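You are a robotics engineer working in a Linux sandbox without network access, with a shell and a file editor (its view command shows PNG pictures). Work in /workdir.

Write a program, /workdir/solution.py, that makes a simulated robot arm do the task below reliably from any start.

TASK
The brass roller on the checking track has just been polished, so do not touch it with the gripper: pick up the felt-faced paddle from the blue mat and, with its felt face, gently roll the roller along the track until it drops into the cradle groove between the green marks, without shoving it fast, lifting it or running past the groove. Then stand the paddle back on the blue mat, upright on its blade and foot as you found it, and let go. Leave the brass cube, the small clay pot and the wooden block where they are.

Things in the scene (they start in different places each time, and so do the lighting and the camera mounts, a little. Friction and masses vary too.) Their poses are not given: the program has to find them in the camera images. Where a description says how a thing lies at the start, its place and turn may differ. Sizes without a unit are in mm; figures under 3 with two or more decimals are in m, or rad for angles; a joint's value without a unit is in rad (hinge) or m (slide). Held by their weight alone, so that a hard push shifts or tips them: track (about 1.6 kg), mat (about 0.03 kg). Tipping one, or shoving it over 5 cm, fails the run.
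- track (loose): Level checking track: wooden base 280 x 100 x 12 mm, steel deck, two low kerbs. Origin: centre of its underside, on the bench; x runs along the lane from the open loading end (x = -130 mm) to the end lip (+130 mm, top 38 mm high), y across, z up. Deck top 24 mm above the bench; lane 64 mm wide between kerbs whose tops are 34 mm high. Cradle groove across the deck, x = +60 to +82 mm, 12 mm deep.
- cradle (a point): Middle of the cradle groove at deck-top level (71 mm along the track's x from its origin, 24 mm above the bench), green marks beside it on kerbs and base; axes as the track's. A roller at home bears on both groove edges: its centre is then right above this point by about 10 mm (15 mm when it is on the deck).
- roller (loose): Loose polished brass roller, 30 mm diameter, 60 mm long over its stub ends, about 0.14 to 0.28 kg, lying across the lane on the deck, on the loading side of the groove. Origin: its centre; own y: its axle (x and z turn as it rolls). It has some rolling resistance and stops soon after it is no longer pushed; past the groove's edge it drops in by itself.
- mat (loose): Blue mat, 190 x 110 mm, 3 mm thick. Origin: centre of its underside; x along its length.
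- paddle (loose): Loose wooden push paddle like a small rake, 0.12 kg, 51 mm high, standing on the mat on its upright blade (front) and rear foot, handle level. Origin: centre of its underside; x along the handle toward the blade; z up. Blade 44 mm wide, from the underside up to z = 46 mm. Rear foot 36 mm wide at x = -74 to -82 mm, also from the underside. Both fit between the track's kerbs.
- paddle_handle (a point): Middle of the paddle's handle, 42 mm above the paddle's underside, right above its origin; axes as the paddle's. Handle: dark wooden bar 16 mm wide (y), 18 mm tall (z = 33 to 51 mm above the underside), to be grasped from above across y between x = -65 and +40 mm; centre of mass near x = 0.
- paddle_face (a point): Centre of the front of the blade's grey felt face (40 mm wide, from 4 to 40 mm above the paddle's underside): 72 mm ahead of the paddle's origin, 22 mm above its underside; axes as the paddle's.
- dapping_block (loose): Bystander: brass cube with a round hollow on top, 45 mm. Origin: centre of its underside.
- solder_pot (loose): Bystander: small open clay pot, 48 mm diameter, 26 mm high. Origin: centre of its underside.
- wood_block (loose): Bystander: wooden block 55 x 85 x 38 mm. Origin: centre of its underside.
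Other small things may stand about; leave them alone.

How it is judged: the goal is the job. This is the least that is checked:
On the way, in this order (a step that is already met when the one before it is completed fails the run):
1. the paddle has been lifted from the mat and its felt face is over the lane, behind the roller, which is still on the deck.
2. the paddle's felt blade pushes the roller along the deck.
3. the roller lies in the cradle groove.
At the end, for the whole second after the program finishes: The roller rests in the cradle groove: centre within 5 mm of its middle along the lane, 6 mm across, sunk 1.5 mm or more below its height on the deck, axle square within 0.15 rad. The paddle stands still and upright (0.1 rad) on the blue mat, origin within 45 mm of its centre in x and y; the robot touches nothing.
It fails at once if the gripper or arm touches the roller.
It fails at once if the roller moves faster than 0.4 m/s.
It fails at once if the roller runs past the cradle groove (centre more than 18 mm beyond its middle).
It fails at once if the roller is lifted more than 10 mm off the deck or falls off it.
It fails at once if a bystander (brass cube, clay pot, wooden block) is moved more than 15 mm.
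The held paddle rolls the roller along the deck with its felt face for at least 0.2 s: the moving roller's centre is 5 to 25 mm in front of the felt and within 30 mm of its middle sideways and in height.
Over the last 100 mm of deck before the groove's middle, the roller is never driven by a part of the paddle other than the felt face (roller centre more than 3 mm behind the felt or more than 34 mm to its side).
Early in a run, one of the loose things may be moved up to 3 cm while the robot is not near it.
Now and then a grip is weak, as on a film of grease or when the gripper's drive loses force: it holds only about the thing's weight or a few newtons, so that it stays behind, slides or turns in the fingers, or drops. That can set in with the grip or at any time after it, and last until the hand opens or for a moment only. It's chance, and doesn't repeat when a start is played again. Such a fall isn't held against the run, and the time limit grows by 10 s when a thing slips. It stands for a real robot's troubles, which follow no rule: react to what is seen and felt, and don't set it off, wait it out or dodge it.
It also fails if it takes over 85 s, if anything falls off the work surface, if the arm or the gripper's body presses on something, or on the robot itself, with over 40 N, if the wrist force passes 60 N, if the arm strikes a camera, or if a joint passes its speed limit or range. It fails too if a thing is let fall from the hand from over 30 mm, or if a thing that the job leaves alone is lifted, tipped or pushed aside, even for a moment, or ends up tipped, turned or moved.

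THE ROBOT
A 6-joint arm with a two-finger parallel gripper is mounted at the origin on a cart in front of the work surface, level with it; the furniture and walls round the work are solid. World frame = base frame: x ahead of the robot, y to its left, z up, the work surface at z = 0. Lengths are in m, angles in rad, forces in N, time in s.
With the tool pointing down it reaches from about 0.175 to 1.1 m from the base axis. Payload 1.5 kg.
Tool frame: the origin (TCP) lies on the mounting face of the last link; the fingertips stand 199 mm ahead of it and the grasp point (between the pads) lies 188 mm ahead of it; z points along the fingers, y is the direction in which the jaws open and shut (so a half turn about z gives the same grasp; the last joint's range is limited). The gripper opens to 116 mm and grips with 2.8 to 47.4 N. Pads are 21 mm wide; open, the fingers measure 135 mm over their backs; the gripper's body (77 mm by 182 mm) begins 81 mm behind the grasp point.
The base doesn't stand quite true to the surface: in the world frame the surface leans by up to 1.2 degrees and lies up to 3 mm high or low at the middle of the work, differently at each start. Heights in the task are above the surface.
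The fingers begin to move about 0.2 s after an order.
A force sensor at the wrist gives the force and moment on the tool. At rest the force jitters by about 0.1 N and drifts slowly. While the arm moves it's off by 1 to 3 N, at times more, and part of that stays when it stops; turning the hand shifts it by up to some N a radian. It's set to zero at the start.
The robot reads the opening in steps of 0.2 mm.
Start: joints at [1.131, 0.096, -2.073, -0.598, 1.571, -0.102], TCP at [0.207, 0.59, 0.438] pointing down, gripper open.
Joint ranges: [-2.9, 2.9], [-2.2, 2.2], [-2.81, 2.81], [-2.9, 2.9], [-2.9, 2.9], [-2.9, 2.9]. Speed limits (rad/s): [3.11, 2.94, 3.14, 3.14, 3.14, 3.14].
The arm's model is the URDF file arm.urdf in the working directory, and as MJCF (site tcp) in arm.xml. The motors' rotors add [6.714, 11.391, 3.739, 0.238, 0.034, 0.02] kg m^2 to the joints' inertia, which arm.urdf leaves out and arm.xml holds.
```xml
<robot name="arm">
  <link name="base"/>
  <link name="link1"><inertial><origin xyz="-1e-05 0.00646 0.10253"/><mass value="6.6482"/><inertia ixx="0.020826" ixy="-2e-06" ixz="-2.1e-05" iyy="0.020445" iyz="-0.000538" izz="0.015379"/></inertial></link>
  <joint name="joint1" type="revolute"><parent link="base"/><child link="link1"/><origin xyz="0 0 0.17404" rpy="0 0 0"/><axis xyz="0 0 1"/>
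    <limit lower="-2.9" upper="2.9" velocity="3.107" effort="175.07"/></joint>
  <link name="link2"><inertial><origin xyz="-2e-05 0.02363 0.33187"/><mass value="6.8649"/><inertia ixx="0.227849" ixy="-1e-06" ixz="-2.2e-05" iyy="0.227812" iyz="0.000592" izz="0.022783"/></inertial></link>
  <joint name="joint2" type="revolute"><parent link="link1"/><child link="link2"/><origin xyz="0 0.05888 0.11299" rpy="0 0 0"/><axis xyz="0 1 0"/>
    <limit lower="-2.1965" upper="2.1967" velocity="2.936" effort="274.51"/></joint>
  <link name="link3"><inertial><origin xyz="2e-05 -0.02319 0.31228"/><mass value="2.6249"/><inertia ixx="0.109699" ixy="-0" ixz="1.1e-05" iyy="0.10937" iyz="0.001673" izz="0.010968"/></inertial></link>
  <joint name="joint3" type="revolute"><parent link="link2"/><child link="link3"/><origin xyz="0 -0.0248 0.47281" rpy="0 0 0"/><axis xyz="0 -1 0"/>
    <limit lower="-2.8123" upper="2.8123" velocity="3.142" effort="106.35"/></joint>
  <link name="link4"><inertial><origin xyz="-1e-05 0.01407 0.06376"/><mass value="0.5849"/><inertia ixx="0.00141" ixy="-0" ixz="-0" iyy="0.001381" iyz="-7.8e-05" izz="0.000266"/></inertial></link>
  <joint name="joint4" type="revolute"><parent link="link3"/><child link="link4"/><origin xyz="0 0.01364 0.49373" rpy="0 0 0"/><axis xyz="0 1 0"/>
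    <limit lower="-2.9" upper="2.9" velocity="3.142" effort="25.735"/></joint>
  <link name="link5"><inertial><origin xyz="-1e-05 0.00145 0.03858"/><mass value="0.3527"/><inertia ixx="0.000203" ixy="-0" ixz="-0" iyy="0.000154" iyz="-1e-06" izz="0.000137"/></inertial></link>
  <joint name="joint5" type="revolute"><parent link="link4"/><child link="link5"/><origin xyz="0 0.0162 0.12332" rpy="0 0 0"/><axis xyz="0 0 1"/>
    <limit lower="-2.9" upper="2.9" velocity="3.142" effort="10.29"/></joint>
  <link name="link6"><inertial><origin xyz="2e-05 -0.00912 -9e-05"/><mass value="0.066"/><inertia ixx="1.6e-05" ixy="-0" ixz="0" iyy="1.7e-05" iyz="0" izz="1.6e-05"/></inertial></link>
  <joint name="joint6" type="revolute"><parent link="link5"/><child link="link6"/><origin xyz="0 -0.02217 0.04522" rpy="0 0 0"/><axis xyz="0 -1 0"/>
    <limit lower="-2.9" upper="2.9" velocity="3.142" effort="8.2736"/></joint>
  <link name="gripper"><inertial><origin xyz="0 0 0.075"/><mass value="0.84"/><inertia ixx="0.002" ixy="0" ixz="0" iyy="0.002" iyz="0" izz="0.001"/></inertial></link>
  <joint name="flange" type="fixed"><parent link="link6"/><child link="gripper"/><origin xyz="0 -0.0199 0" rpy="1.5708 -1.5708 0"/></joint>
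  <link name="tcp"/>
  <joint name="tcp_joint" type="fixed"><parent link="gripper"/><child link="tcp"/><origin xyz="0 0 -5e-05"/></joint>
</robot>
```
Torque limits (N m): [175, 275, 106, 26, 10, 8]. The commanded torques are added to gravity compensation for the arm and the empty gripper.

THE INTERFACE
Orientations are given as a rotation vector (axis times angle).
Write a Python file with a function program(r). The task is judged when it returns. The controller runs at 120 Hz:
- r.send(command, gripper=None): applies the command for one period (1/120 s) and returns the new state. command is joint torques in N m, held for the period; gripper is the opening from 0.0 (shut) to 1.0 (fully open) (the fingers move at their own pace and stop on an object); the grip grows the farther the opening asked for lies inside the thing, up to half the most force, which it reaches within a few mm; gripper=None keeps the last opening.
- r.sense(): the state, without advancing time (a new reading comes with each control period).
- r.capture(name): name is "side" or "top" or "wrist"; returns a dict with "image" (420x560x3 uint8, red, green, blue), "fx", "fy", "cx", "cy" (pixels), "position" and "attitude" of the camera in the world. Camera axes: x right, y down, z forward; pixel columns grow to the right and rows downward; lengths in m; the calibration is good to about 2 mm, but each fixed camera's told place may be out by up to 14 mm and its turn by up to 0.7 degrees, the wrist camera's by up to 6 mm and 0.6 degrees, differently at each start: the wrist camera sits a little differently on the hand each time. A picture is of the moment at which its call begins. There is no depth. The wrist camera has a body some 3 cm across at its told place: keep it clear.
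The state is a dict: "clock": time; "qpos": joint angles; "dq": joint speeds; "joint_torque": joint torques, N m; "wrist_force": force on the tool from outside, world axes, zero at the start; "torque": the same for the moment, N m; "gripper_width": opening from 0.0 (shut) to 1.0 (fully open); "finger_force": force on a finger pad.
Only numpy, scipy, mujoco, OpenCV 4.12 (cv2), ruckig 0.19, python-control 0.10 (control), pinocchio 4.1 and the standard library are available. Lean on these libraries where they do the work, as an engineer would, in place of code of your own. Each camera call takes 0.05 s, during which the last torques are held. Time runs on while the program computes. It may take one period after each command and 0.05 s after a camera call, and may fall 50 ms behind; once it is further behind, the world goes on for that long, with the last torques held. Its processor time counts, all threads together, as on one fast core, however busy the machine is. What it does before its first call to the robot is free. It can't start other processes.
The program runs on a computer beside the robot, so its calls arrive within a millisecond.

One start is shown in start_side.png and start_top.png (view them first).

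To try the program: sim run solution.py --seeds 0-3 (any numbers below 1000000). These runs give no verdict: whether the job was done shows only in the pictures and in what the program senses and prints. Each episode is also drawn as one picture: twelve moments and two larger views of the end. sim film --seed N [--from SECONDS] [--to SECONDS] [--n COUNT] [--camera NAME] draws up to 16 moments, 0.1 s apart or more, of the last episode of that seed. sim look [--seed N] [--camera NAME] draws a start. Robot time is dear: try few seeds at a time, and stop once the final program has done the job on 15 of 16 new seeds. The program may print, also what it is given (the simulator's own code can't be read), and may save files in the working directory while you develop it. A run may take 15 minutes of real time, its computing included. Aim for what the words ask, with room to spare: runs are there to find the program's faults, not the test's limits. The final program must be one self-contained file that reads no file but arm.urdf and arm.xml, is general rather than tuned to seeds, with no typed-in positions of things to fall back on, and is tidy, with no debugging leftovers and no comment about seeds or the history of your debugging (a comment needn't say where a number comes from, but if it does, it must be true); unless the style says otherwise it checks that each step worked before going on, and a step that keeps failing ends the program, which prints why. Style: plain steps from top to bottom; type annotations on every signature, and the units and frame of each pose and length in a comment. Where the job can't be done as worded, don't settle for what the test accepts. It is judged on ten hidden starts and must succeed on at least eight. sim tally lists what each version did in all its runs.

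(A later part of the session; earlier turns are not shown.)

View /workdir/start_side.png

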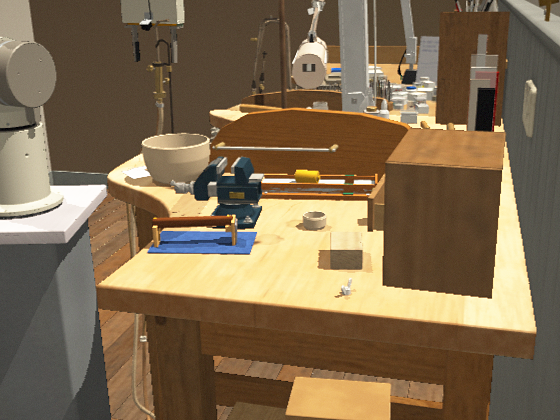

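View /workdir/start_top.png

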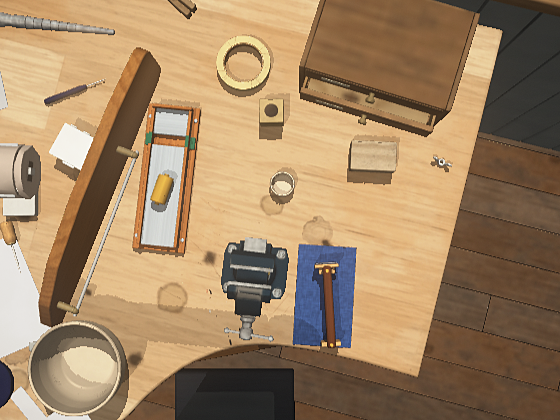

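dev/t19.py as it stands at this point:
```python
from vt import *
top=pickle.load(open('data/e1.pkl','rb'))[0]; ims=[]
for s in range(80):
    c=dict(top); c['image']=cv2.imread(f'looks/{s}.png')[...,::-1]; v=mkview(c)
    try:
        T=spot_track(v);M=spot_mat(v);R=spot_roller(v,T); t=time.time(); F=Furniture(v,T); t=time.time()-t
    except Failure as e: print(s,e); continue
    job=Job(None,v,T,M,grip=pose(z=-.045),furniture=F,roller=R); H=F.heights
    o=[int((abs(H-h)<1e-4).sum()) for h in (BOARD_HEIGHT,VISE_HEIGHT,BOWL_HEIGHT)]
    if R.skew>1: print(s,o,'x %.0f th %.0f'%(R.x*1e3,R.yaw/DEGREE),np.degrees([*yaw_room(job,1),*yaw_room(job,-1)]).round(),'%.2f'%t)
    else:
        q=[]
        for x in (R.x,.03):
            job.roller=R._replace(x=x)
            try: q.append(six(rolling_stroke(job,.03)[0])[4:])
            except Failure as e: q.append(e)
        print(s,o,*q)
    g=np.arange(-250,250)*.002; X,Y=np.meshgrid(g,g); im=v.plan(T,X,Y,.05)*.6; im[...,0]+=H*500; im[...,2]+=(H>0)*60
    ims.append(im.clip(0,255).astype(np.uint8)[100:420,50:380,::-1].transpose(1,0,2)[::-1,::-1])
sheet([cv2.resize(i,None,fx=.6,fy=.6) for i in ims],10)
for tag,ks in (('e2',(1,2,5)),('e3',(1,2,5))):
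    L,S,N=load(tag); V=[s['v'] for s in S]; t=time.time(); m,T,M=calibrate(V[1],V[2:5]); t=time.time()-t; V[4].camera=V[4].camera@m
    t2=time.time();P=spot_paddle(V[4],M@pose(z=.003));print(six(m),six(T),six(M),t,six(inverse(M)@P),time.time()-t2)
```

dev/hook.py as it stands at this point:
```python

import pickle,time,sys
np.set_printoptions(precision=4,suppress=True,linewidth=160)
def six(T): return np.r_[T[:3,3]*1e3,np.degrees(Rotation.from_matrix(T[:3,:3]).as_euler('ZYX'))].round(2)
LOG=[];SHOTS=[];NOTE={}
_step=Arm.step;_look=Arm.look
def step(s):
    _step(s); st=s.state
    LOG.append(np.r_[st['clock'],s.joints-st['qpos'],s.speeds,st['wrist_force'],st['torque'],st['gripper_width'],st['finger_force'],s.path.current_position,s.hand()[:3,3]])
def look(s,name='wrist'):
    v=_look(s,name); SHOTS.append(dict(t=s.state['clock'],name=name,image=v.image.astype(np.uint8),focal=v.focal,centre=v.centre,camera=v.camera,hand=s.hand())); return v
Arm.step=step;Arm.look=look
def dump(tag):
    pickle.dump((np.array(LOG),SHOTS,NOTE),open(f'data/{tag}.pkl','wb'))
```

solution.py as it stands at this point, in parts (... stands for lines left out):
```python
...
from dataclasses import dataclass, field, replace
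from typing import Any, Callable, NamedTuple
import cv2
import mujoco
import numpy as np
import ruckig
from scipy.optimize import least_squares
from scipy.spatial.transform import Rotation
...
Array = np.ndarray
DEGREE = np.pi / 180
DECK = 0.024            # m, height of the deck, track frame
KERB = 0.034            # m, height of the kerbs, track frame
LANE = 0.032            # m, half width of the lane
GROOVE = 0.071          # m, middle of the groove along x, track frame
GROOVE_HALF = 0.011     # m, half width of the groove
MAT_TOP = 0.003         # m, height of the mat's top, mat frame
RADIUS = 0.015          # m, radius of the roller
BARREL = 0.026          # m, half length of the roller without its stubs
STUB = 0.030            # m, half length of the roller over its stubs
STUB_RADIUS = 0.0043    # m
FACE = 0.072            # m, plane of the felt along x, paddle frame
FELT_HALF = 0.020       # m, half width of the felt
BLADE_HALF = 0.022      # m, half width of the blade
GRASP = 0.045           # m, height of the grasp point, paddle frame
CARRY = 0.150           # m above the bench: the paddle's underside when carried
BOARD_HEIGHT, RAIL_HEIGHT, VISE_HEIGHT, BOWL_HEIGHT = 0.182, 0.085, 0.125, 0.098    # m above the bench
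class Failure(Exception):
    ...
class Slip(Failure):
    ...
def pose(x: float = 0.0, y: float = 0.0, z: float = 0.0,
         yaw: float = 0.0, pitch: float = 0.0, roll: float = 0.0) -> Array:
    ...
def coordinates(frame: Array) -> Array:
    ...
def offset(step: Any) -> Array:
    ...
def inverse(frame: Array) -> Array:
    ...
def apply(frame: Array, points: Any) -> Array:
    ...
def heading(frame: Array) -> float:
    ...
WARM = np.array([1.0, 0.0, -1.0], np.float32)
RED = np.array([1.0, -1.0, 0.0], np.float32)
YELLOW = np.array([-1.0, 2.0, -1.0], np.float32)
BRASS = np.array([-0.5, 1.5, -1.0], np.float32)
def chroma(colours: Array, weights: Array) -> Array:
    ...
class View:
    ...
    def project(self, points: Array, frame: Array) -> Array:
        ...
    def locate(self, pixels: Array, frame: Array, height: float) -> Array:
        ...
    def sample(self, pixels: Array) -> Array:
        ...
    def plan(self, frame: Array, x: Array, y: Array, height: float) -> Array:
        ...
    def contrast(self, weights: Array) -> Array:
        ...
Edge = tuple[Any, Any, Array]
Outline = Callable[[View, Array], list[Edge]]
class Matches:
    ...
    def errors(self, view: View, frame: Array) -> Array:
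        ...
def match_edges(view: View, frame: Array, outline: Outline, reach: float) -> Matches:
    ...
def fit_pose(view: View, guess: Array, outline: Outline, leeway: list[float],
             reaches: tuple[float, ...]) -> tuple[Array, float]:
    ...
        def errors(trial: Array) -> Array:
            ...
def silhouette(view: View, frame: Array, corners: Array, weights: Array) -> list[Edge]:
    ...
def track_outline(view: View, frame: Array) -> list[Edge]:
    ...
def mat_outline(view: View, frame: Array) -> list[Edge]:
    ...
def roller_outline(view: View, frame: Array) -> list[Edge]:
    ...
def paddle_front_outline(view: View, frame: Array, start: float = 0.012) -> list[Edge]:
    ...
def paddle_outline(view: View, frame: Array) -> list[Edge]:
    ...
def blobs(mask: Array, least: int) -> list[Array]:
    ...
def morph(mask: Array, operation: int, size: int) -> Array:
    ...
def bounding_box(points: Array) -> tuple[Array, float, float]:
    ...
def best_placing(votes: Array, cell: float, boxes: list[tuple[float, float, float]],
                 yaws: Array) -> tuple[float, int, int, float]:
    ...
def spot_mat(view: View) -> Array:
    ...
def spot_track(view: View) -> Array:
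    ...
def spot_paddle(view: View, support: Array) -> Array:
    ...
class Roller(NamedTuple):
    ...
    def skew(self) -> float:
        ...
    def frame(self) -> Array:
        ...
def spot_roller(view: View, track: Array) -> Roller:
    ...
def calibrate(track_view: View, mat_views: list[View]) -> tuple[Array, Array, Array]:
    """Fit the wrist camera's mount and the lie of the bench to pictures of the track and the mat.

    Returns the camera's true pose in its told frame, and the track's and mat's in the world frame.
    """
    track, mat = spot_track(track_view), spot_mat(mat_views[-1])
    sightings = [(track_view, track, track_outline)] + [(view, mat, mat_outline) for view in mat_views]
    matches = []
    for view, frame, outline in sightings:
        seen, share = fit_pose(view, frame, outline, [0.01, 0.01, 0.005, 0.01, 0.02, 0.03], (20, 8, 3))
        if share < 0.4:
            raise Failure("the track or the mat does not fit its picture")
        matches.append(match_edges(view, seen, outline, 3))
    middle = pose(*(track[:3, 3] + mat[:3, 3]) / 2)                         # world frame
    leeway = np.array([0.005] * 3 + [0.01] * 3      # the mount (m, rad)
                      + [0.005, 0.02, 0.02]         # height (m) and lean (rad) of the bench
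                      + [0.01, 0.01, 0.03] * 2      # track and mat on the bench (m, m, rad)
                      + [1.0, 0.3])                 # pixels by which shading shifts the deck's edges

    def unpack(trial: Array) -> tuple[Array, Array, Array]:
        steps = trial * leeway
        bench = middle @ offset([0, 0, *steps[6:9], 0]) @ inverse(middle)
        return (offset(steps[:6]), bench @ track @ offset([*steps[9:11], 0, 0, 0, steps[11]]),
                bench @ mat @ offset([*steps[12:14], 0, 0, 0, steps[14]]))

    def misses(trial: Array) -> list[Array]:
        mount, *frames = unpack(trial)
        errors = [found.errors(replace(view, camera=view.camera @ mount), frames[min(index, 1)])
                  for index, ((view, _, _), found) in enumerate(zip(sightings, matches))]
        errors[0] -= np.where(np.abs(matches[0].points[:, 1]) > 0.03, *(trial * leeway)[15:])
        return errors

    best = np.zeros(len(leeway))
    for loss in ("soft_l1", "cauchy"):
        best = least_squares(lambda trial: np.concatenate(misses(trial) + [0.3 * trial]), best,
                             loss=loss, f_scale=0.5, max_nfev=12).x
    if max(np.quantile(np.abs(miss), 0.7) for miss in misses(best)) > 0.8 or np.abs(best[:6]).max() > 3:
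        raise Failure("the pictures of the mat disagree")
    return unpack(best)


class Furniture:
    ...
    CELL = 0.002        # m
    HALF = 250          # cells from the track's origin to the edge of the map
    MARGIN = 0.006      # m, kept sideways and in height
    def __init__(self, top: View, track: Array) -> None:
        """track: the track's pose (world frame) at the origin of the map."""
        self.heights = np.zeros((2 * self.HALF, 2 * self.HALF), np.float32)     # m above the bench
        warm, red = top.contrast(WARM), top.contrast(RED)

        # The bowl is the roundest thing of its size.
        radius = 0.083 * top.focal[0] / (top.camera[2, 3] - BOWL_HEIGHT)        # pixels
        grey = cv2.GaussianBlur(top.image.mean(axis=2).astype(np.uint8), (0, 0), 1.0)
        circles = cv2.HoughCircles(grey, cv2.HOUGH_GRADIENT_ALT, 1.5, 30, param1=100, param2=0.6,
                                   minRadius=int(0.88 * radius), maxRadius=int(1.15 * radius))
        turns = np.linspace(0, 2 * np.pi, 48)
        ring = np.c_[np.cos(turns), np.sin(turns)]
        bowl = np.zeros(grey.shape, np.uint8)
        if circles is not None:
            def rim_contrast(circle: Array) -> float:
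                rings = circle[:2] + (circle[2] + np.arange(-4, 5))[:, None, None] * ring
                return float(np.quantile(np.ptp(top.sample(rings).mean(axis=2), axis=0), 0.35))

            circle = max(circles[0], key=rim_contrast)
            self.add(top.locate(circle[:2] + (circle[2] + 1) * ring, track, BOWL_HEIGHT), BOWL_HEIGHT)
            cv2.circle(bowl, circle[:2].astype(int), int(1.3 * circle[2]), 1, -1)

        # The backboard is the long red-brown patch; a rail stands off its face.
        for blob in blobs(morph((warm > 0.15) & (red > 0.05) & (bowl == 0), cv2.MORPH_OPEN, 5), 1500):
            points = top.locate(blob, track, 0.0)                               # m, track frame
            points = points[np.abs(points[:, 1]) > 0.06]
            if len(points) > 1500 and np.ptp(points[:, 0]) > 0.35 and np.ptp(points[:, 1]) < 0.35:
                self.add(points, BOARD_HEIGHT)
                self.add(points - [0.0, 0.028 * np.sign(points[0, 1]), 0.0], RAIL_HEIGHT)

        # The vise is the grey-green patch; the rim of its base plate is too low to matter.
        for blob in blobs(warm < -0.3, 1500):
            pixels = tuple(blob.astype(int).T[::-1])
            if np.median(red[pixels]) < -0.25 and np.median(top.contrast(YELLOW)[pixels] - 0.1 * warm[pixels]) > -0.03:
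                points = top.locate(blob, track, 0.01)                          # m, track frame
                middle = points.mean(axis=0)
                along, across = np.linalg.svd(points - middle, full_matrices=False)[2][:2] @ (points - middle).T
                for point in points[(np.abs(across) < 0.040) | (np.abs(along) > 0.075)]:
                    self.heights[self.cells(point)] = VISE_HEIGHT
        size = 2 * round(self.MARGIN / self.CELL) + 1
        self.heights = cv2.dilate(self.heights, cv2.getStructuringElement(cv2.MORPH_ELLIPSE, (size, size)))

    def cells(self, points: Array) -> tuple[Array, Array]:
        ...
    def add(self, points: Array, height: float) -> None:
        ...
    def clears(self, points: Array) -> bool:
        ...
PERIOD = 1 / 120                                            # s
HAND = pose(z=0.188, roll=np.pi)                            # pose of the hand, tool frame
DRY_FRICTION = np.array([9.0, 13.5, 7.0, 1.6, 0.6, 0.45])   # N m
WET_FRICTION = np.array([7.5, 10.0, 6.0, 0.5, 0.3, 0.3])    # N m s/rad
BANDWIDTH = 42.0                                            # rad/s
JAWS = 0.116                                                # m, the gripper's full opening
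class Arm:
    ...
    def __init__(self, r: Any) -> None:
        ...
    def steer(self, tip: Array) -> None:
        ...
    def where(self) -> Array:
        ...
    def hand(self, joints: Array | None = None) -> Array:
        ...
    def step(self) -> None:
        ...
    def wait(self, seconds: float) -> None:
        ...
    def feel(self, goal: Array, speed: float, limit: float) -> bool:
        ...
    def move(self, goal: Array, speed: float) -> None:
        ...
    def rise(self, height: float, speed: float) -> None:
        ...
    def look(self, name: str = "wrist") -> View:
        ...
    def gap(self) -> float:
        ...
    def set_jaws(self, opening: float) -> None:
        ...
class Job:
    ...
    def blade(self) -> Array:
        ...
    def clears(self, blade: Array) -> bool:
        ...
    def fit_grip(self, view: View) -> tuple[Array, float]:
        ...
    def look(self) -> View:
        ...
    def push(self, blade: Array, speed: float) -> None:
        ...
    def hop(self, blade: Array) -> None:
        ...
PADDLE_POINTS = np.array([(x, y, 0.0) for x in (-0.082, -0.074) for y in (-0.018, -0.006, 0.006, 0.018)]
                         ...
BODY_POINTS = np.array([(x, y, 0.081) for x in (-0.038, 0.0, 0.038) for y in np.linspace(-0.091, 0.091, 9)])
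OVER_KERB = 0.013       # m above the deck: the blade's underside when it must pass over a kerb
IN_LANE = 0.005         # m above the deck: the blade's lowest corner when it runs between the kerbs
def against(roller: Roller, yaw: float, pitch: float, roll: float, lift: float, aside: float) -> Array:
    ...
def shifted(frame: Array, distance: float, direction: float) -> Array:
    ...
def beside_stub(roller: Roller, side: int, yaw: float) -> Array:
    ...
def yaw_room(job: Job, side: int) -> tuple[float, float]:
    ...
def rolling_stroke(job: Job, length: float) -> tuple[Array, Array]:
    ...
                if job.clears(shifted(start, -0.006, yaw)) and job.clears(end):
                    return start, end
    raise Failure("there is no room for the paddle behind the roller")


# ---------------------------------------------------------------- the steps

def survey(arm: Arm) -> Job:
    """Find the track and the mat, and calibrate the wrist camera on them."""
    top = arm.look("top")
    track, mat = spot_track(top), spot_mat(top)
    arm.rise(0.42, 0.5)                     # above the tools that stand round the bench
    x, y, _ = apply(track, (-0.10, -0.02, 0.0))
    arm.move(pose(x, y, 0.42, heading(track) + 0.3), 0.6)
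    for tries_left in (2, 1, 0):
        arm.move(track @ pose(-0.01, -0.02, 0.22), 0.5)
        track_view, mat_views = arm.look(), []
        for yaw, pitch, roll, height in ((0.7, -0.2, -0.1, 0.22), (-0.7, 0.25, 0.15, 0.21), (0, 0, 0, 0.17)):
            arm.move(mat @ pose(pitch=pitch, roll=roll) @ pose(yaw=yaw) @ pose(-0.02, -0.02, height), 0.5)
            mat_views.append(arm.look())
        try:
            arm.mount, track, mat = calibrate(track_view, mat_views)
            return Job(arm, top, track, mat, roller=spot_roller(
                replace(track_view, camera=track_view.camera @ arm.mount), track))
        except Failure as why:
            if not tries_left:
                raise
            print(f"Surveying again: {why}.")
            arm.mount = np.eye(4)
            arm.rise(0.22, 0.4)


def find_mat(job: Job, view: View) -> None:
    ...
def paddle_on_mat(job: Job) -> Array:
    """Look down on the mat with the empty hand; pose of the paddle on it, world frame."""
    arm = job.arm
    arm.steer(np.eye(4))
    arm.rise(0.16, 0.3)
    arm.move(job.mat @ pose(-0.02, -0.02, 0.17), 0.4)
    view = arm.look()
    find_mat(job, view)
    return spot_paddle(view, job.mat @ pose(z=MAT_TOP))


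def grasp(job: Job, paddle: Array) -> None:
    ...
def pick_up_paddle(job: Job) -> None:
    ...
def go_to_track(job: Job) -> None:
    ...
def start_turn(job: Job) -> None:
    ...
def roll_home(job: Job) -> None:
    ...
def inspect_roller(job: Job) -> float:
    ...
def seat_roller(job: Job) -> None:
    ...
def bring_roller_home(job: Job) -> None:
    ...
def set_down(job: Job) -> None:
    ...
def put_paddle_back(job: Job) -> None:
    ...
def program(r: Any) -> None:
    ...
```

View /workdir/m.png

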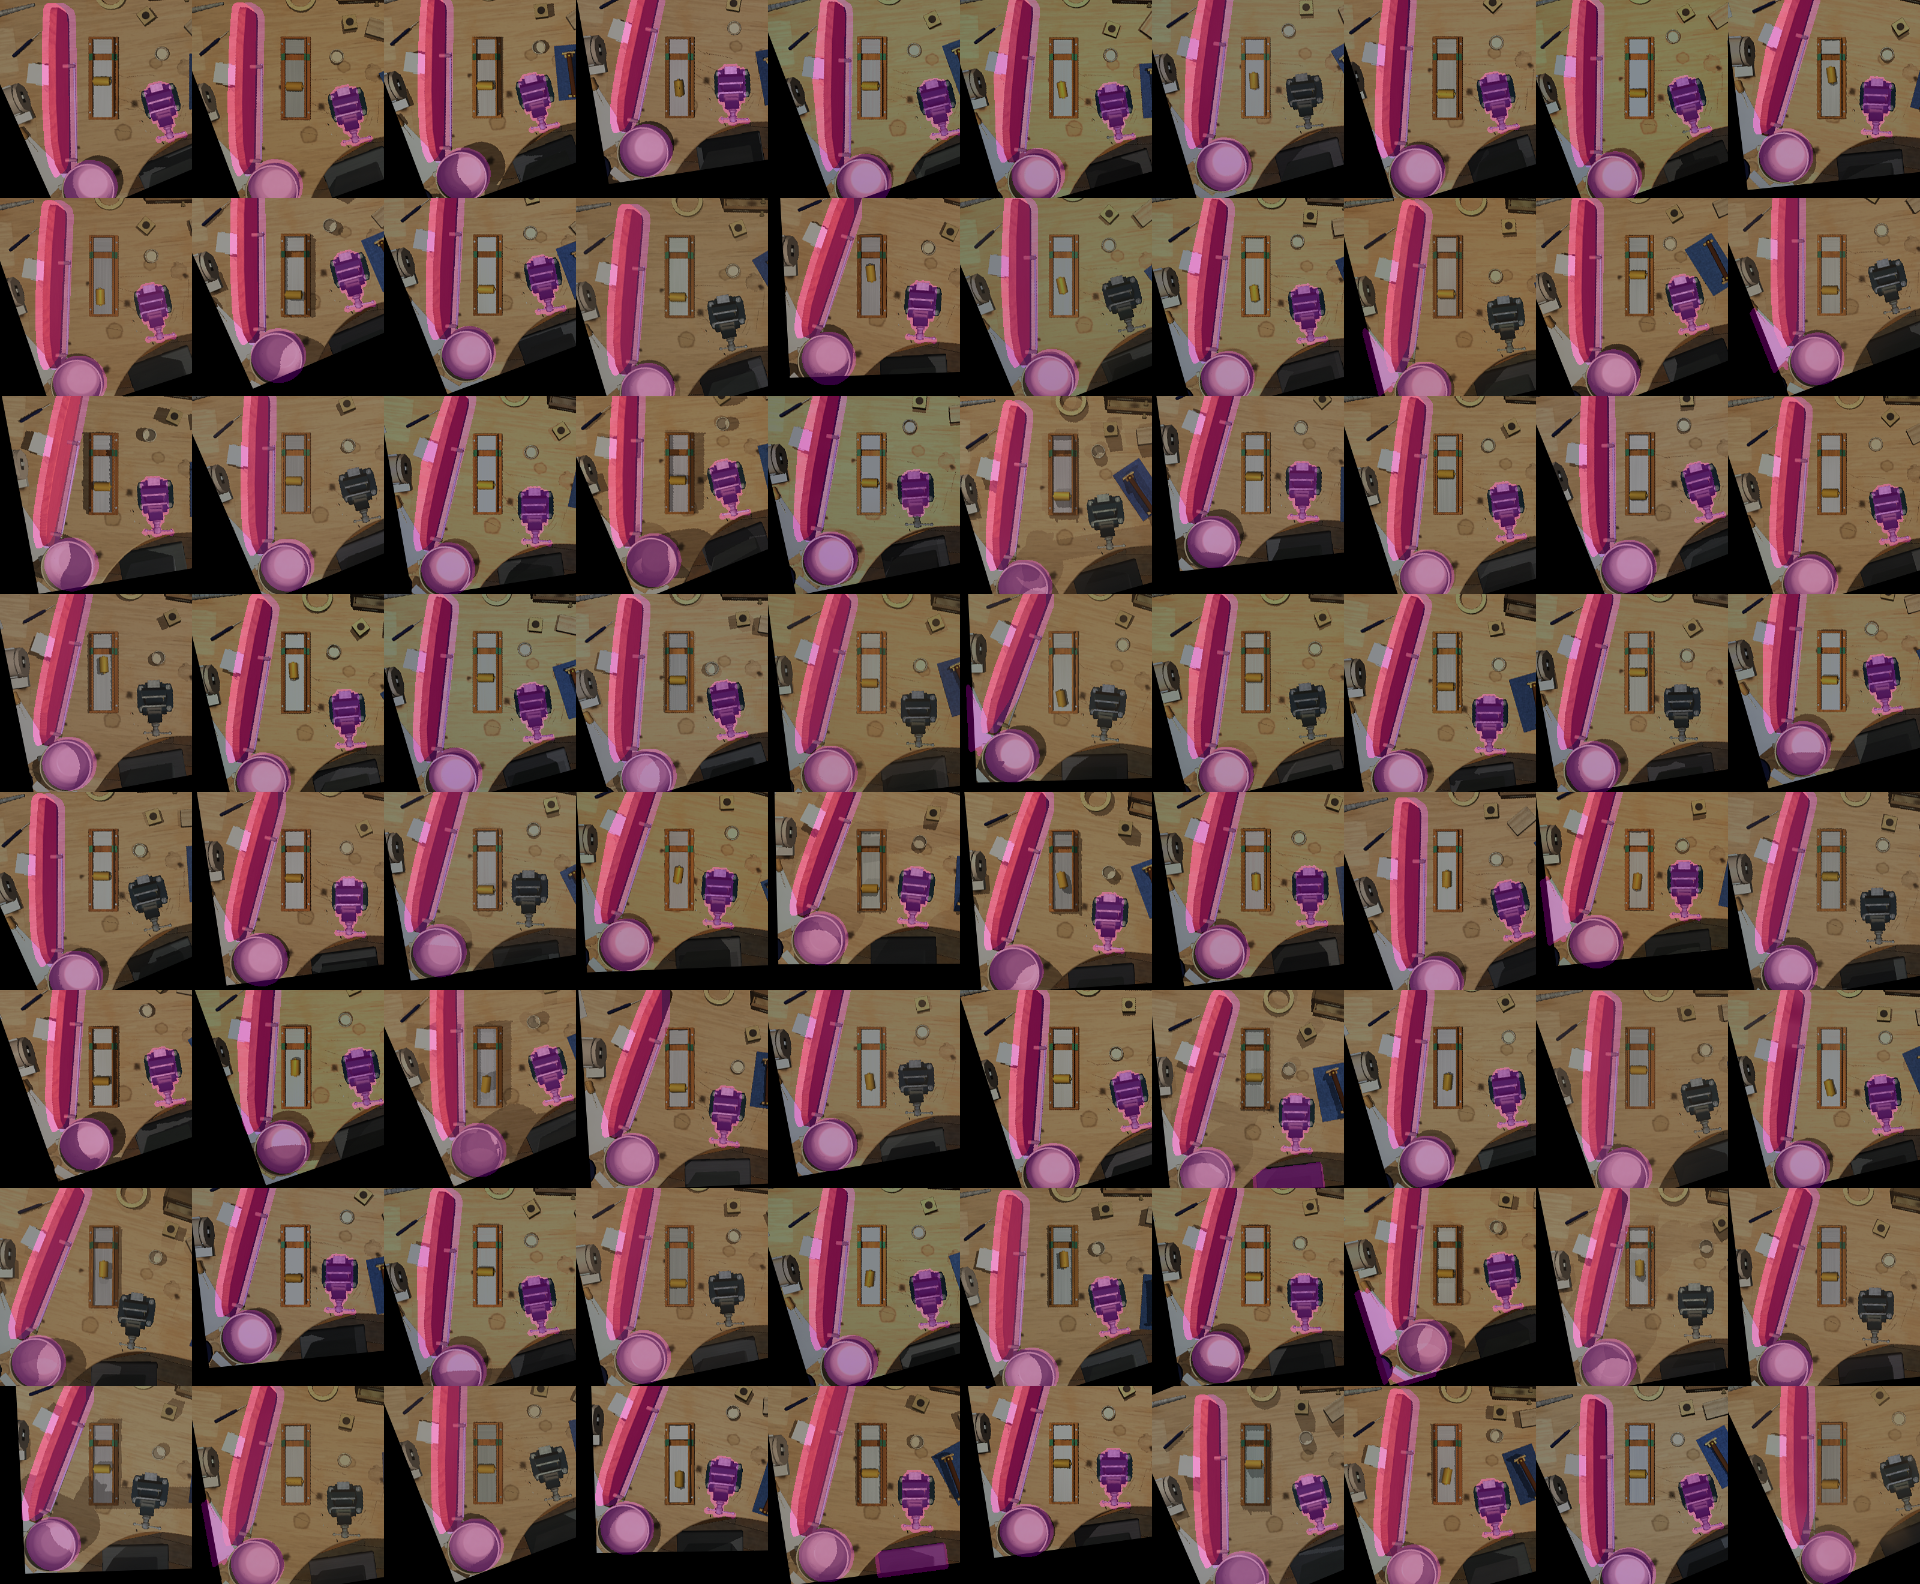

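```bash
cd /workdir; python - <<'E'
s=open('solution.py').read()
i=s.index("        # The vise is the grey-green");j=s.index("        size = 2 * round(self.MARGIN")
s=s[:i]+'''        # The vise is the nearest dark, colourless patch; the rim of its base is too low to matter.
        mat = (inverse(track) @ spot_mat(top))[:2, 3]                           # m, track frame
        patches = [top.locate(blob, track, 0.01)[:, :2]
                   for blob in blobs(morph(warm < -0.25, cv2.MORPH_CLOSE, 3), 1500)
                   if np.median(grey[tuple(blob.astype(int).T[::-1])]) < 0.7 * np.median(grey)]
        patches = [points for points in patches if np.linalg.norm(points.mean(axis=0) - mat) > 0.05
                   and np.linalg.norm(points.mean(axis=0)) > 0.08]
        if patches:
            points = min(patches, key=lambda points: np.linalg.norm(points.mean(axis=0)))
            centred = points - points.mean(axis=0)
            along, across = np.linalg.svd(centred, full_matrices=False)[2] @ centred.T
            self.heights[self.cells(points[(np.abs(across) < 0.040) | (np.abs(along) > 0.075)])] = VISE_HEIGHT
'''+s[j:]
s=s.replace('''        for yaw, pitch, roll, height in ((0.7, -0.2, -0.1, 0.22), (-0.7, 0.25, 0.15, 0.21), (0, 0, 0, 0.17)):
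            arm.move(mat @ pose(pitch=pitch, roll=roll) @ pose(yaw=yaw) @ pose(-0.02, -0.02, height), 0.5)
''','''        for hand in MAT_VIEWPOINTS:
            arm.move(mat @ hand, 0.5)
''').replace('''def survey(arm''','''# Poses of the hand (mat frame) from which the mat is seen; the last looks straight down on it.
MAT_VIEWPOINTS = (pose(y=0.07, pitch=-0.2, roll=0.1) @ pose(yaw=0.7) @ pose(-0.02, -0.02, 0.23),
                  pose(y=-0.07, pitch=0.25, roll=-0.05) @ pose(yaw=-0.7) @ pose(-0.02, -0.02, 0.22),
                  pose(-0.02, -0.02, 0.17))


def survey(arm''').replace("arm.move(job.mat @ pose(-0.02, -0.02, 0.17), 0.4)","arm.move(job.mat @ MAT_VIEWPOINTS[-1], 0.4)")
s=s.replace("np.array([0.005] * 3 + [0.01] * 3      #","np.array([0.003] * 3 + [0.005] * 3     #").replace("[0.3 * trial]), best","[0.5 * trial]), best").replace("np.abs(best[:6]).max() > 3","np.abs(best[:6]).max() > 4")
open('solution.py','w').write(s)
E
python dev/t19.py | awk '{gsub(/[][,]/," "); if ($3<3600||$3>4500||$6=="th"||$7=="th") print}'
cat > dev/hook.py <<'E'

import pickle,time,sys
np.set_printoptions(precision=3,suppress=True,linewidth=160)
def six(T): return np.r_[T[:3,3]*1e3,np.degrees(Rotation.from_matrix(T[:3,:3]).as_euler('ZYX'))].round(1)
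LOG=[];SHOTS=[];NOTE={};TXT=[]
_step=Arm.step;_look=Arm.look;_push=Job.push;_program=program;_fg=Job.fit_grip
def step(s):
    _step(s); st=s.state
    LOG.append(np.r_[st['clock'],s.joints-st['qpos'],s.speeds,st['wrist_force'],st['torque'],st['gripper_width'],st['finger_force'],s.path.current_position])
def look(s,name='wrist'):
    NOTE['arm']=s; v=_look(s,name); SHOTS.append(dict(t=s.state['clock'],name=name,image=v.image.astype(np.uint8),focal=v.focal,centre=v.centre,camera=v.camera,hand=s.hand())); return v
def push(s,b,v):
    n=len(LOG); _push(s,b,v); R=s.roller; c=(inverse(s.blade())@R.frame())[:3,3]*1e3
    TXT.append('%.1f %s R %.1f %.1f %.1f rel %s F %s'%(s.arm.state['clock'],six(s.blade()),R.x*1e3,R.y*1e3,R.yaw/DEGREE,c.round(1),(np.mean([l[13:16] for l in LOG[-20:]],0)@s.track[:3,:3]).round(1)))
    NOTE.setdefault('lat',[]).append((R.x*1e3,c[0],c[1]))
def fg(s,v):
    g,sh=_fg(s,v); NOTE.update(track=s.track,mat=s.mat,grip=s.grip); SHOTS[-1].update(track=s.track,grip=s.grip,seen=s.seen_grip)
    NOTE.setdefault('g',[]).append(np.r_[s.arm.state['clock'],(apply(g,(.06,0,.046))-apply(s.seen_grip,(.06,0,.046)))[[0,2]]*1e3,six(inverse(s.seen_grip)@g)[4],sh]); return g,sh
Arm.step=step;Arm.look=look;Job.push=push;Job.fit_grip=fg
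def wrap(n):
    f=globals()[n]
    def g(*a,**k):
        t=LOG[-1][0] if LOG else 0; TXT.append('%.1f >> %s'%(t,n)); NOTE.setdefault('steps',[]).append('%s@%.0f'%(n,t)); return f(*a,**k)
    globals()[n]=g
for n in 'survey pick_up_paddle go_to_track start_turn roll_home seat_roller put_paddle_back set_down recover_paddle regrip_here'.split():
    if n in globals(): wrap(n)
def program(r):
    try: _program(r)
    finally:
        tag='r%d'%(abs(SHOTS[0]['camera'][:3,3]).sum()*1e7%100000); a=NOTE.pop('arm'); G=np.array(NOTE.get('g',[[0]*5]))
        print(tag,' '.join(NOTE['steps'])); print('mount',six(a.mount),'grip dev',abs(G[1:,1:4]).max(0) if len(G)>1 else 0,'share',G[:,4].min().round(2),'lat',max([abs(l[2]) for l in NOTE.get('lat',[]) if l[0]>-32 and l[1]<33]+[0]).__round__(1))
        open(f'data/{tag}.txt','w').write('\n'.join(TXT)+'\n'); pickle.dump((np.array(LOG),SHOTS,NOTE),open(f'data/{tag}.pkl','wb'))
E
cat > dev/go.sh <<'E'
cd /workdir; cat solution.py dev/hook.py > dev/dbg.py; sim run dev/dbg.py --seeds $1
E
sh dev/go.sh 0,11,30
```

```text
3  11482  4032  6061  x -34 th 11  -10.  30.  inf -inf  0.12
5  12123  3948  6195  x -41 th 10  -10.  32. -10.   0.  0.12
6  12231  3955  6341  x -11 th 2  -10.  32. -10.   6.  0.11
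9  11962  3980  6311  x 9 th 10  -10.  22. -10.  16.  0.13
10  11424  3967  6211  x -71 th 2  -10.  36. -10.   2.  0.14
14  11495  4110  6298  x 7 th 8  -10.  22. -10.   4.  0.15
15  12209  4023  6300  x -34 th 13  -10.  42.  inf -inf  0.14
16  12163  3980  6205  x -59 th 9  -10.  34. -10.  -2.  0.13
30  11421  3972  6374  x 24 th 3  -10.  26. -10.  -8.  0.14
31  11574  4009  6364  x 4 th 5  -10.  26. -10. -10.  0.12
35  10745  4002  6347  x -89 th 11  -10.  16. -10.   6.  0.12
43  12242  4007  6193  x -18 th -8  -10.   8. -10.  30.  0.13
45  11591  4056  6225  x -34 th 14  -10.  16. -10.   8.  0.15
46  12482  4074  6386  x -42 th 2  -10.  38.  inf -inf  0.15
47  12223  4084  6242  x -32 th 1  -10.  44.  inf -inf  0.16
48  11121  3979  6256  x -40 th -4  -10.  24. -10.  -4.  0.15
51  12806  4063  6279  x -1 th 0   -2.  44.  inf -inf  0.14
52  11531  4046  6462  x -56 th -5   12.  44.  inf -inf  0.14
54  11313  3952  6258  x -47 th 8  -10.  26. -10.  -4.  0.13
57  11774  4050  6307  x -48 th -4  -10.  44.  inf -inf  0.13
59  11396  4008  6321  x -68 th 14  -10.  36. -10.  -2.  0.12
60  11728  4044  6316  x -11 th -1  -10.   0. -10.  28.  0.11
64  12121  4015  6278  x -43 th -5  -10.  38.  inf -inf  0.12
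65  11561  4026  6198  x 20 th 5  -10.  16. -10.  10.  0.13
68  11104  3998  6394  x -8 th -0  -10.  32.  inf -inf  0.14
73  11071  4026  6257  x -52 th 1  -10.  18. -10.   6.  0.13
77  11303  3963  6258  x -42 th -10  -10.  22. -10.   8.  0.14
 -1.12  1.58  0.24 -0.12  0.44  0.15   539.08  63.65   0.72  -9.31  -1.07   0.82    490.06 -263.37   -3.94    0.99   -1.2     0.62  0.7956993579864502  -2.97  3.36  3.    7.93  0.    0.    0.48366475105285645
  0.14 -2.1   4.75 -0.73 -0.02  0.41   626.12  36.41  -0.6  -14.29  -0.02  -0.19    521.8  -311.19    0.58    9.54    0.06   -0.18  1.007990837097168  -8.48  7.92  3.    8.44  0.    0.    0.45392513275146484
seed 0: ran (26.37 s, 0.21 s of it while the program computed)
  peaks (forces smoothed over 0.04 s; joint_speed as a share of its limit): {'wrist_N': 14.48, 'joint_speed': 0.75}
  printed:
    inspect [71.041  0.507 30.409 89.387  2.32  -0.006]
    Done: the roller is in the cradle and the paddle stands on the mat.
    r12883 survey@0 pick_up_paddle@7 go_to_track@11 roll_home@13 seat_roller@18 put_paddle_back@19 set_down@21
    mount [-2.5 -2.3 -0.5 -0.   0.4  0.1] grip dev [0.033 0.642 0.6  ] share 0.94 lat 1.3
seed 11: ran (29.71 s, 0.12 s of it while the program computed)
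  peaks (forces smoothed over 0.04 s; joint_speed as a share of its limit): {'wrist_N': 11.51, 'joint_speed': 0.75}
  printed:
    inspect [71.293  1.437 29.109 89.568  3.654  0.002]
    Done: the roller is in the cradle and the paddle stands on the mat.
    r7575 survey@0 pick_up_paddle@7 go_to_track@11 roll_home@13 seat_roller@22 put_paddle_back@23 set_down@25
    mount [-0.6 -2.8 -1.4 -0.2 -0.5  0.2] grip dev [0.118 0.165 1.2  ] share 0.98 lat 1.2
seed 30: ran (43.92 s, 0.17 s of it while the program computed)
  peaks (forces smoothed over 0.04 s; joint_speed as a share of its limit): {'wrist_N': 13.63, 'joint_speed': 0.86}
  printed:
    side 1 [-10.  24. -10.  -8.]
    inspect [70.64  -5.117 32.348 88.866  3.747 -0.017]
    inspect [ 70.959   2.123  31.562 -89.586   2.247   0.005]
    Done: the roller is in the cradle and the paddle stands on the mat.
    r54879 survey@0 pick_up_paddle@7 go_to_track@11 start_turn@13 roll_home@21 seat_roller@28 put_paddle_back@37 set_down@39
    mount [-1.3 -2.2  0.4 -0.3  0.2 -0.3] grip dev [0.142 0.82  0.8  ] share 0.79 lat 31.3
seed 0 drawn, picture: /workdir/pics/film_10_0.png
seed 11 drawn, picture: /workdir/pics/film_10_11.png
seed 30 drawn, picture: /workdir/pics/film_10_30.png
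3 run
```

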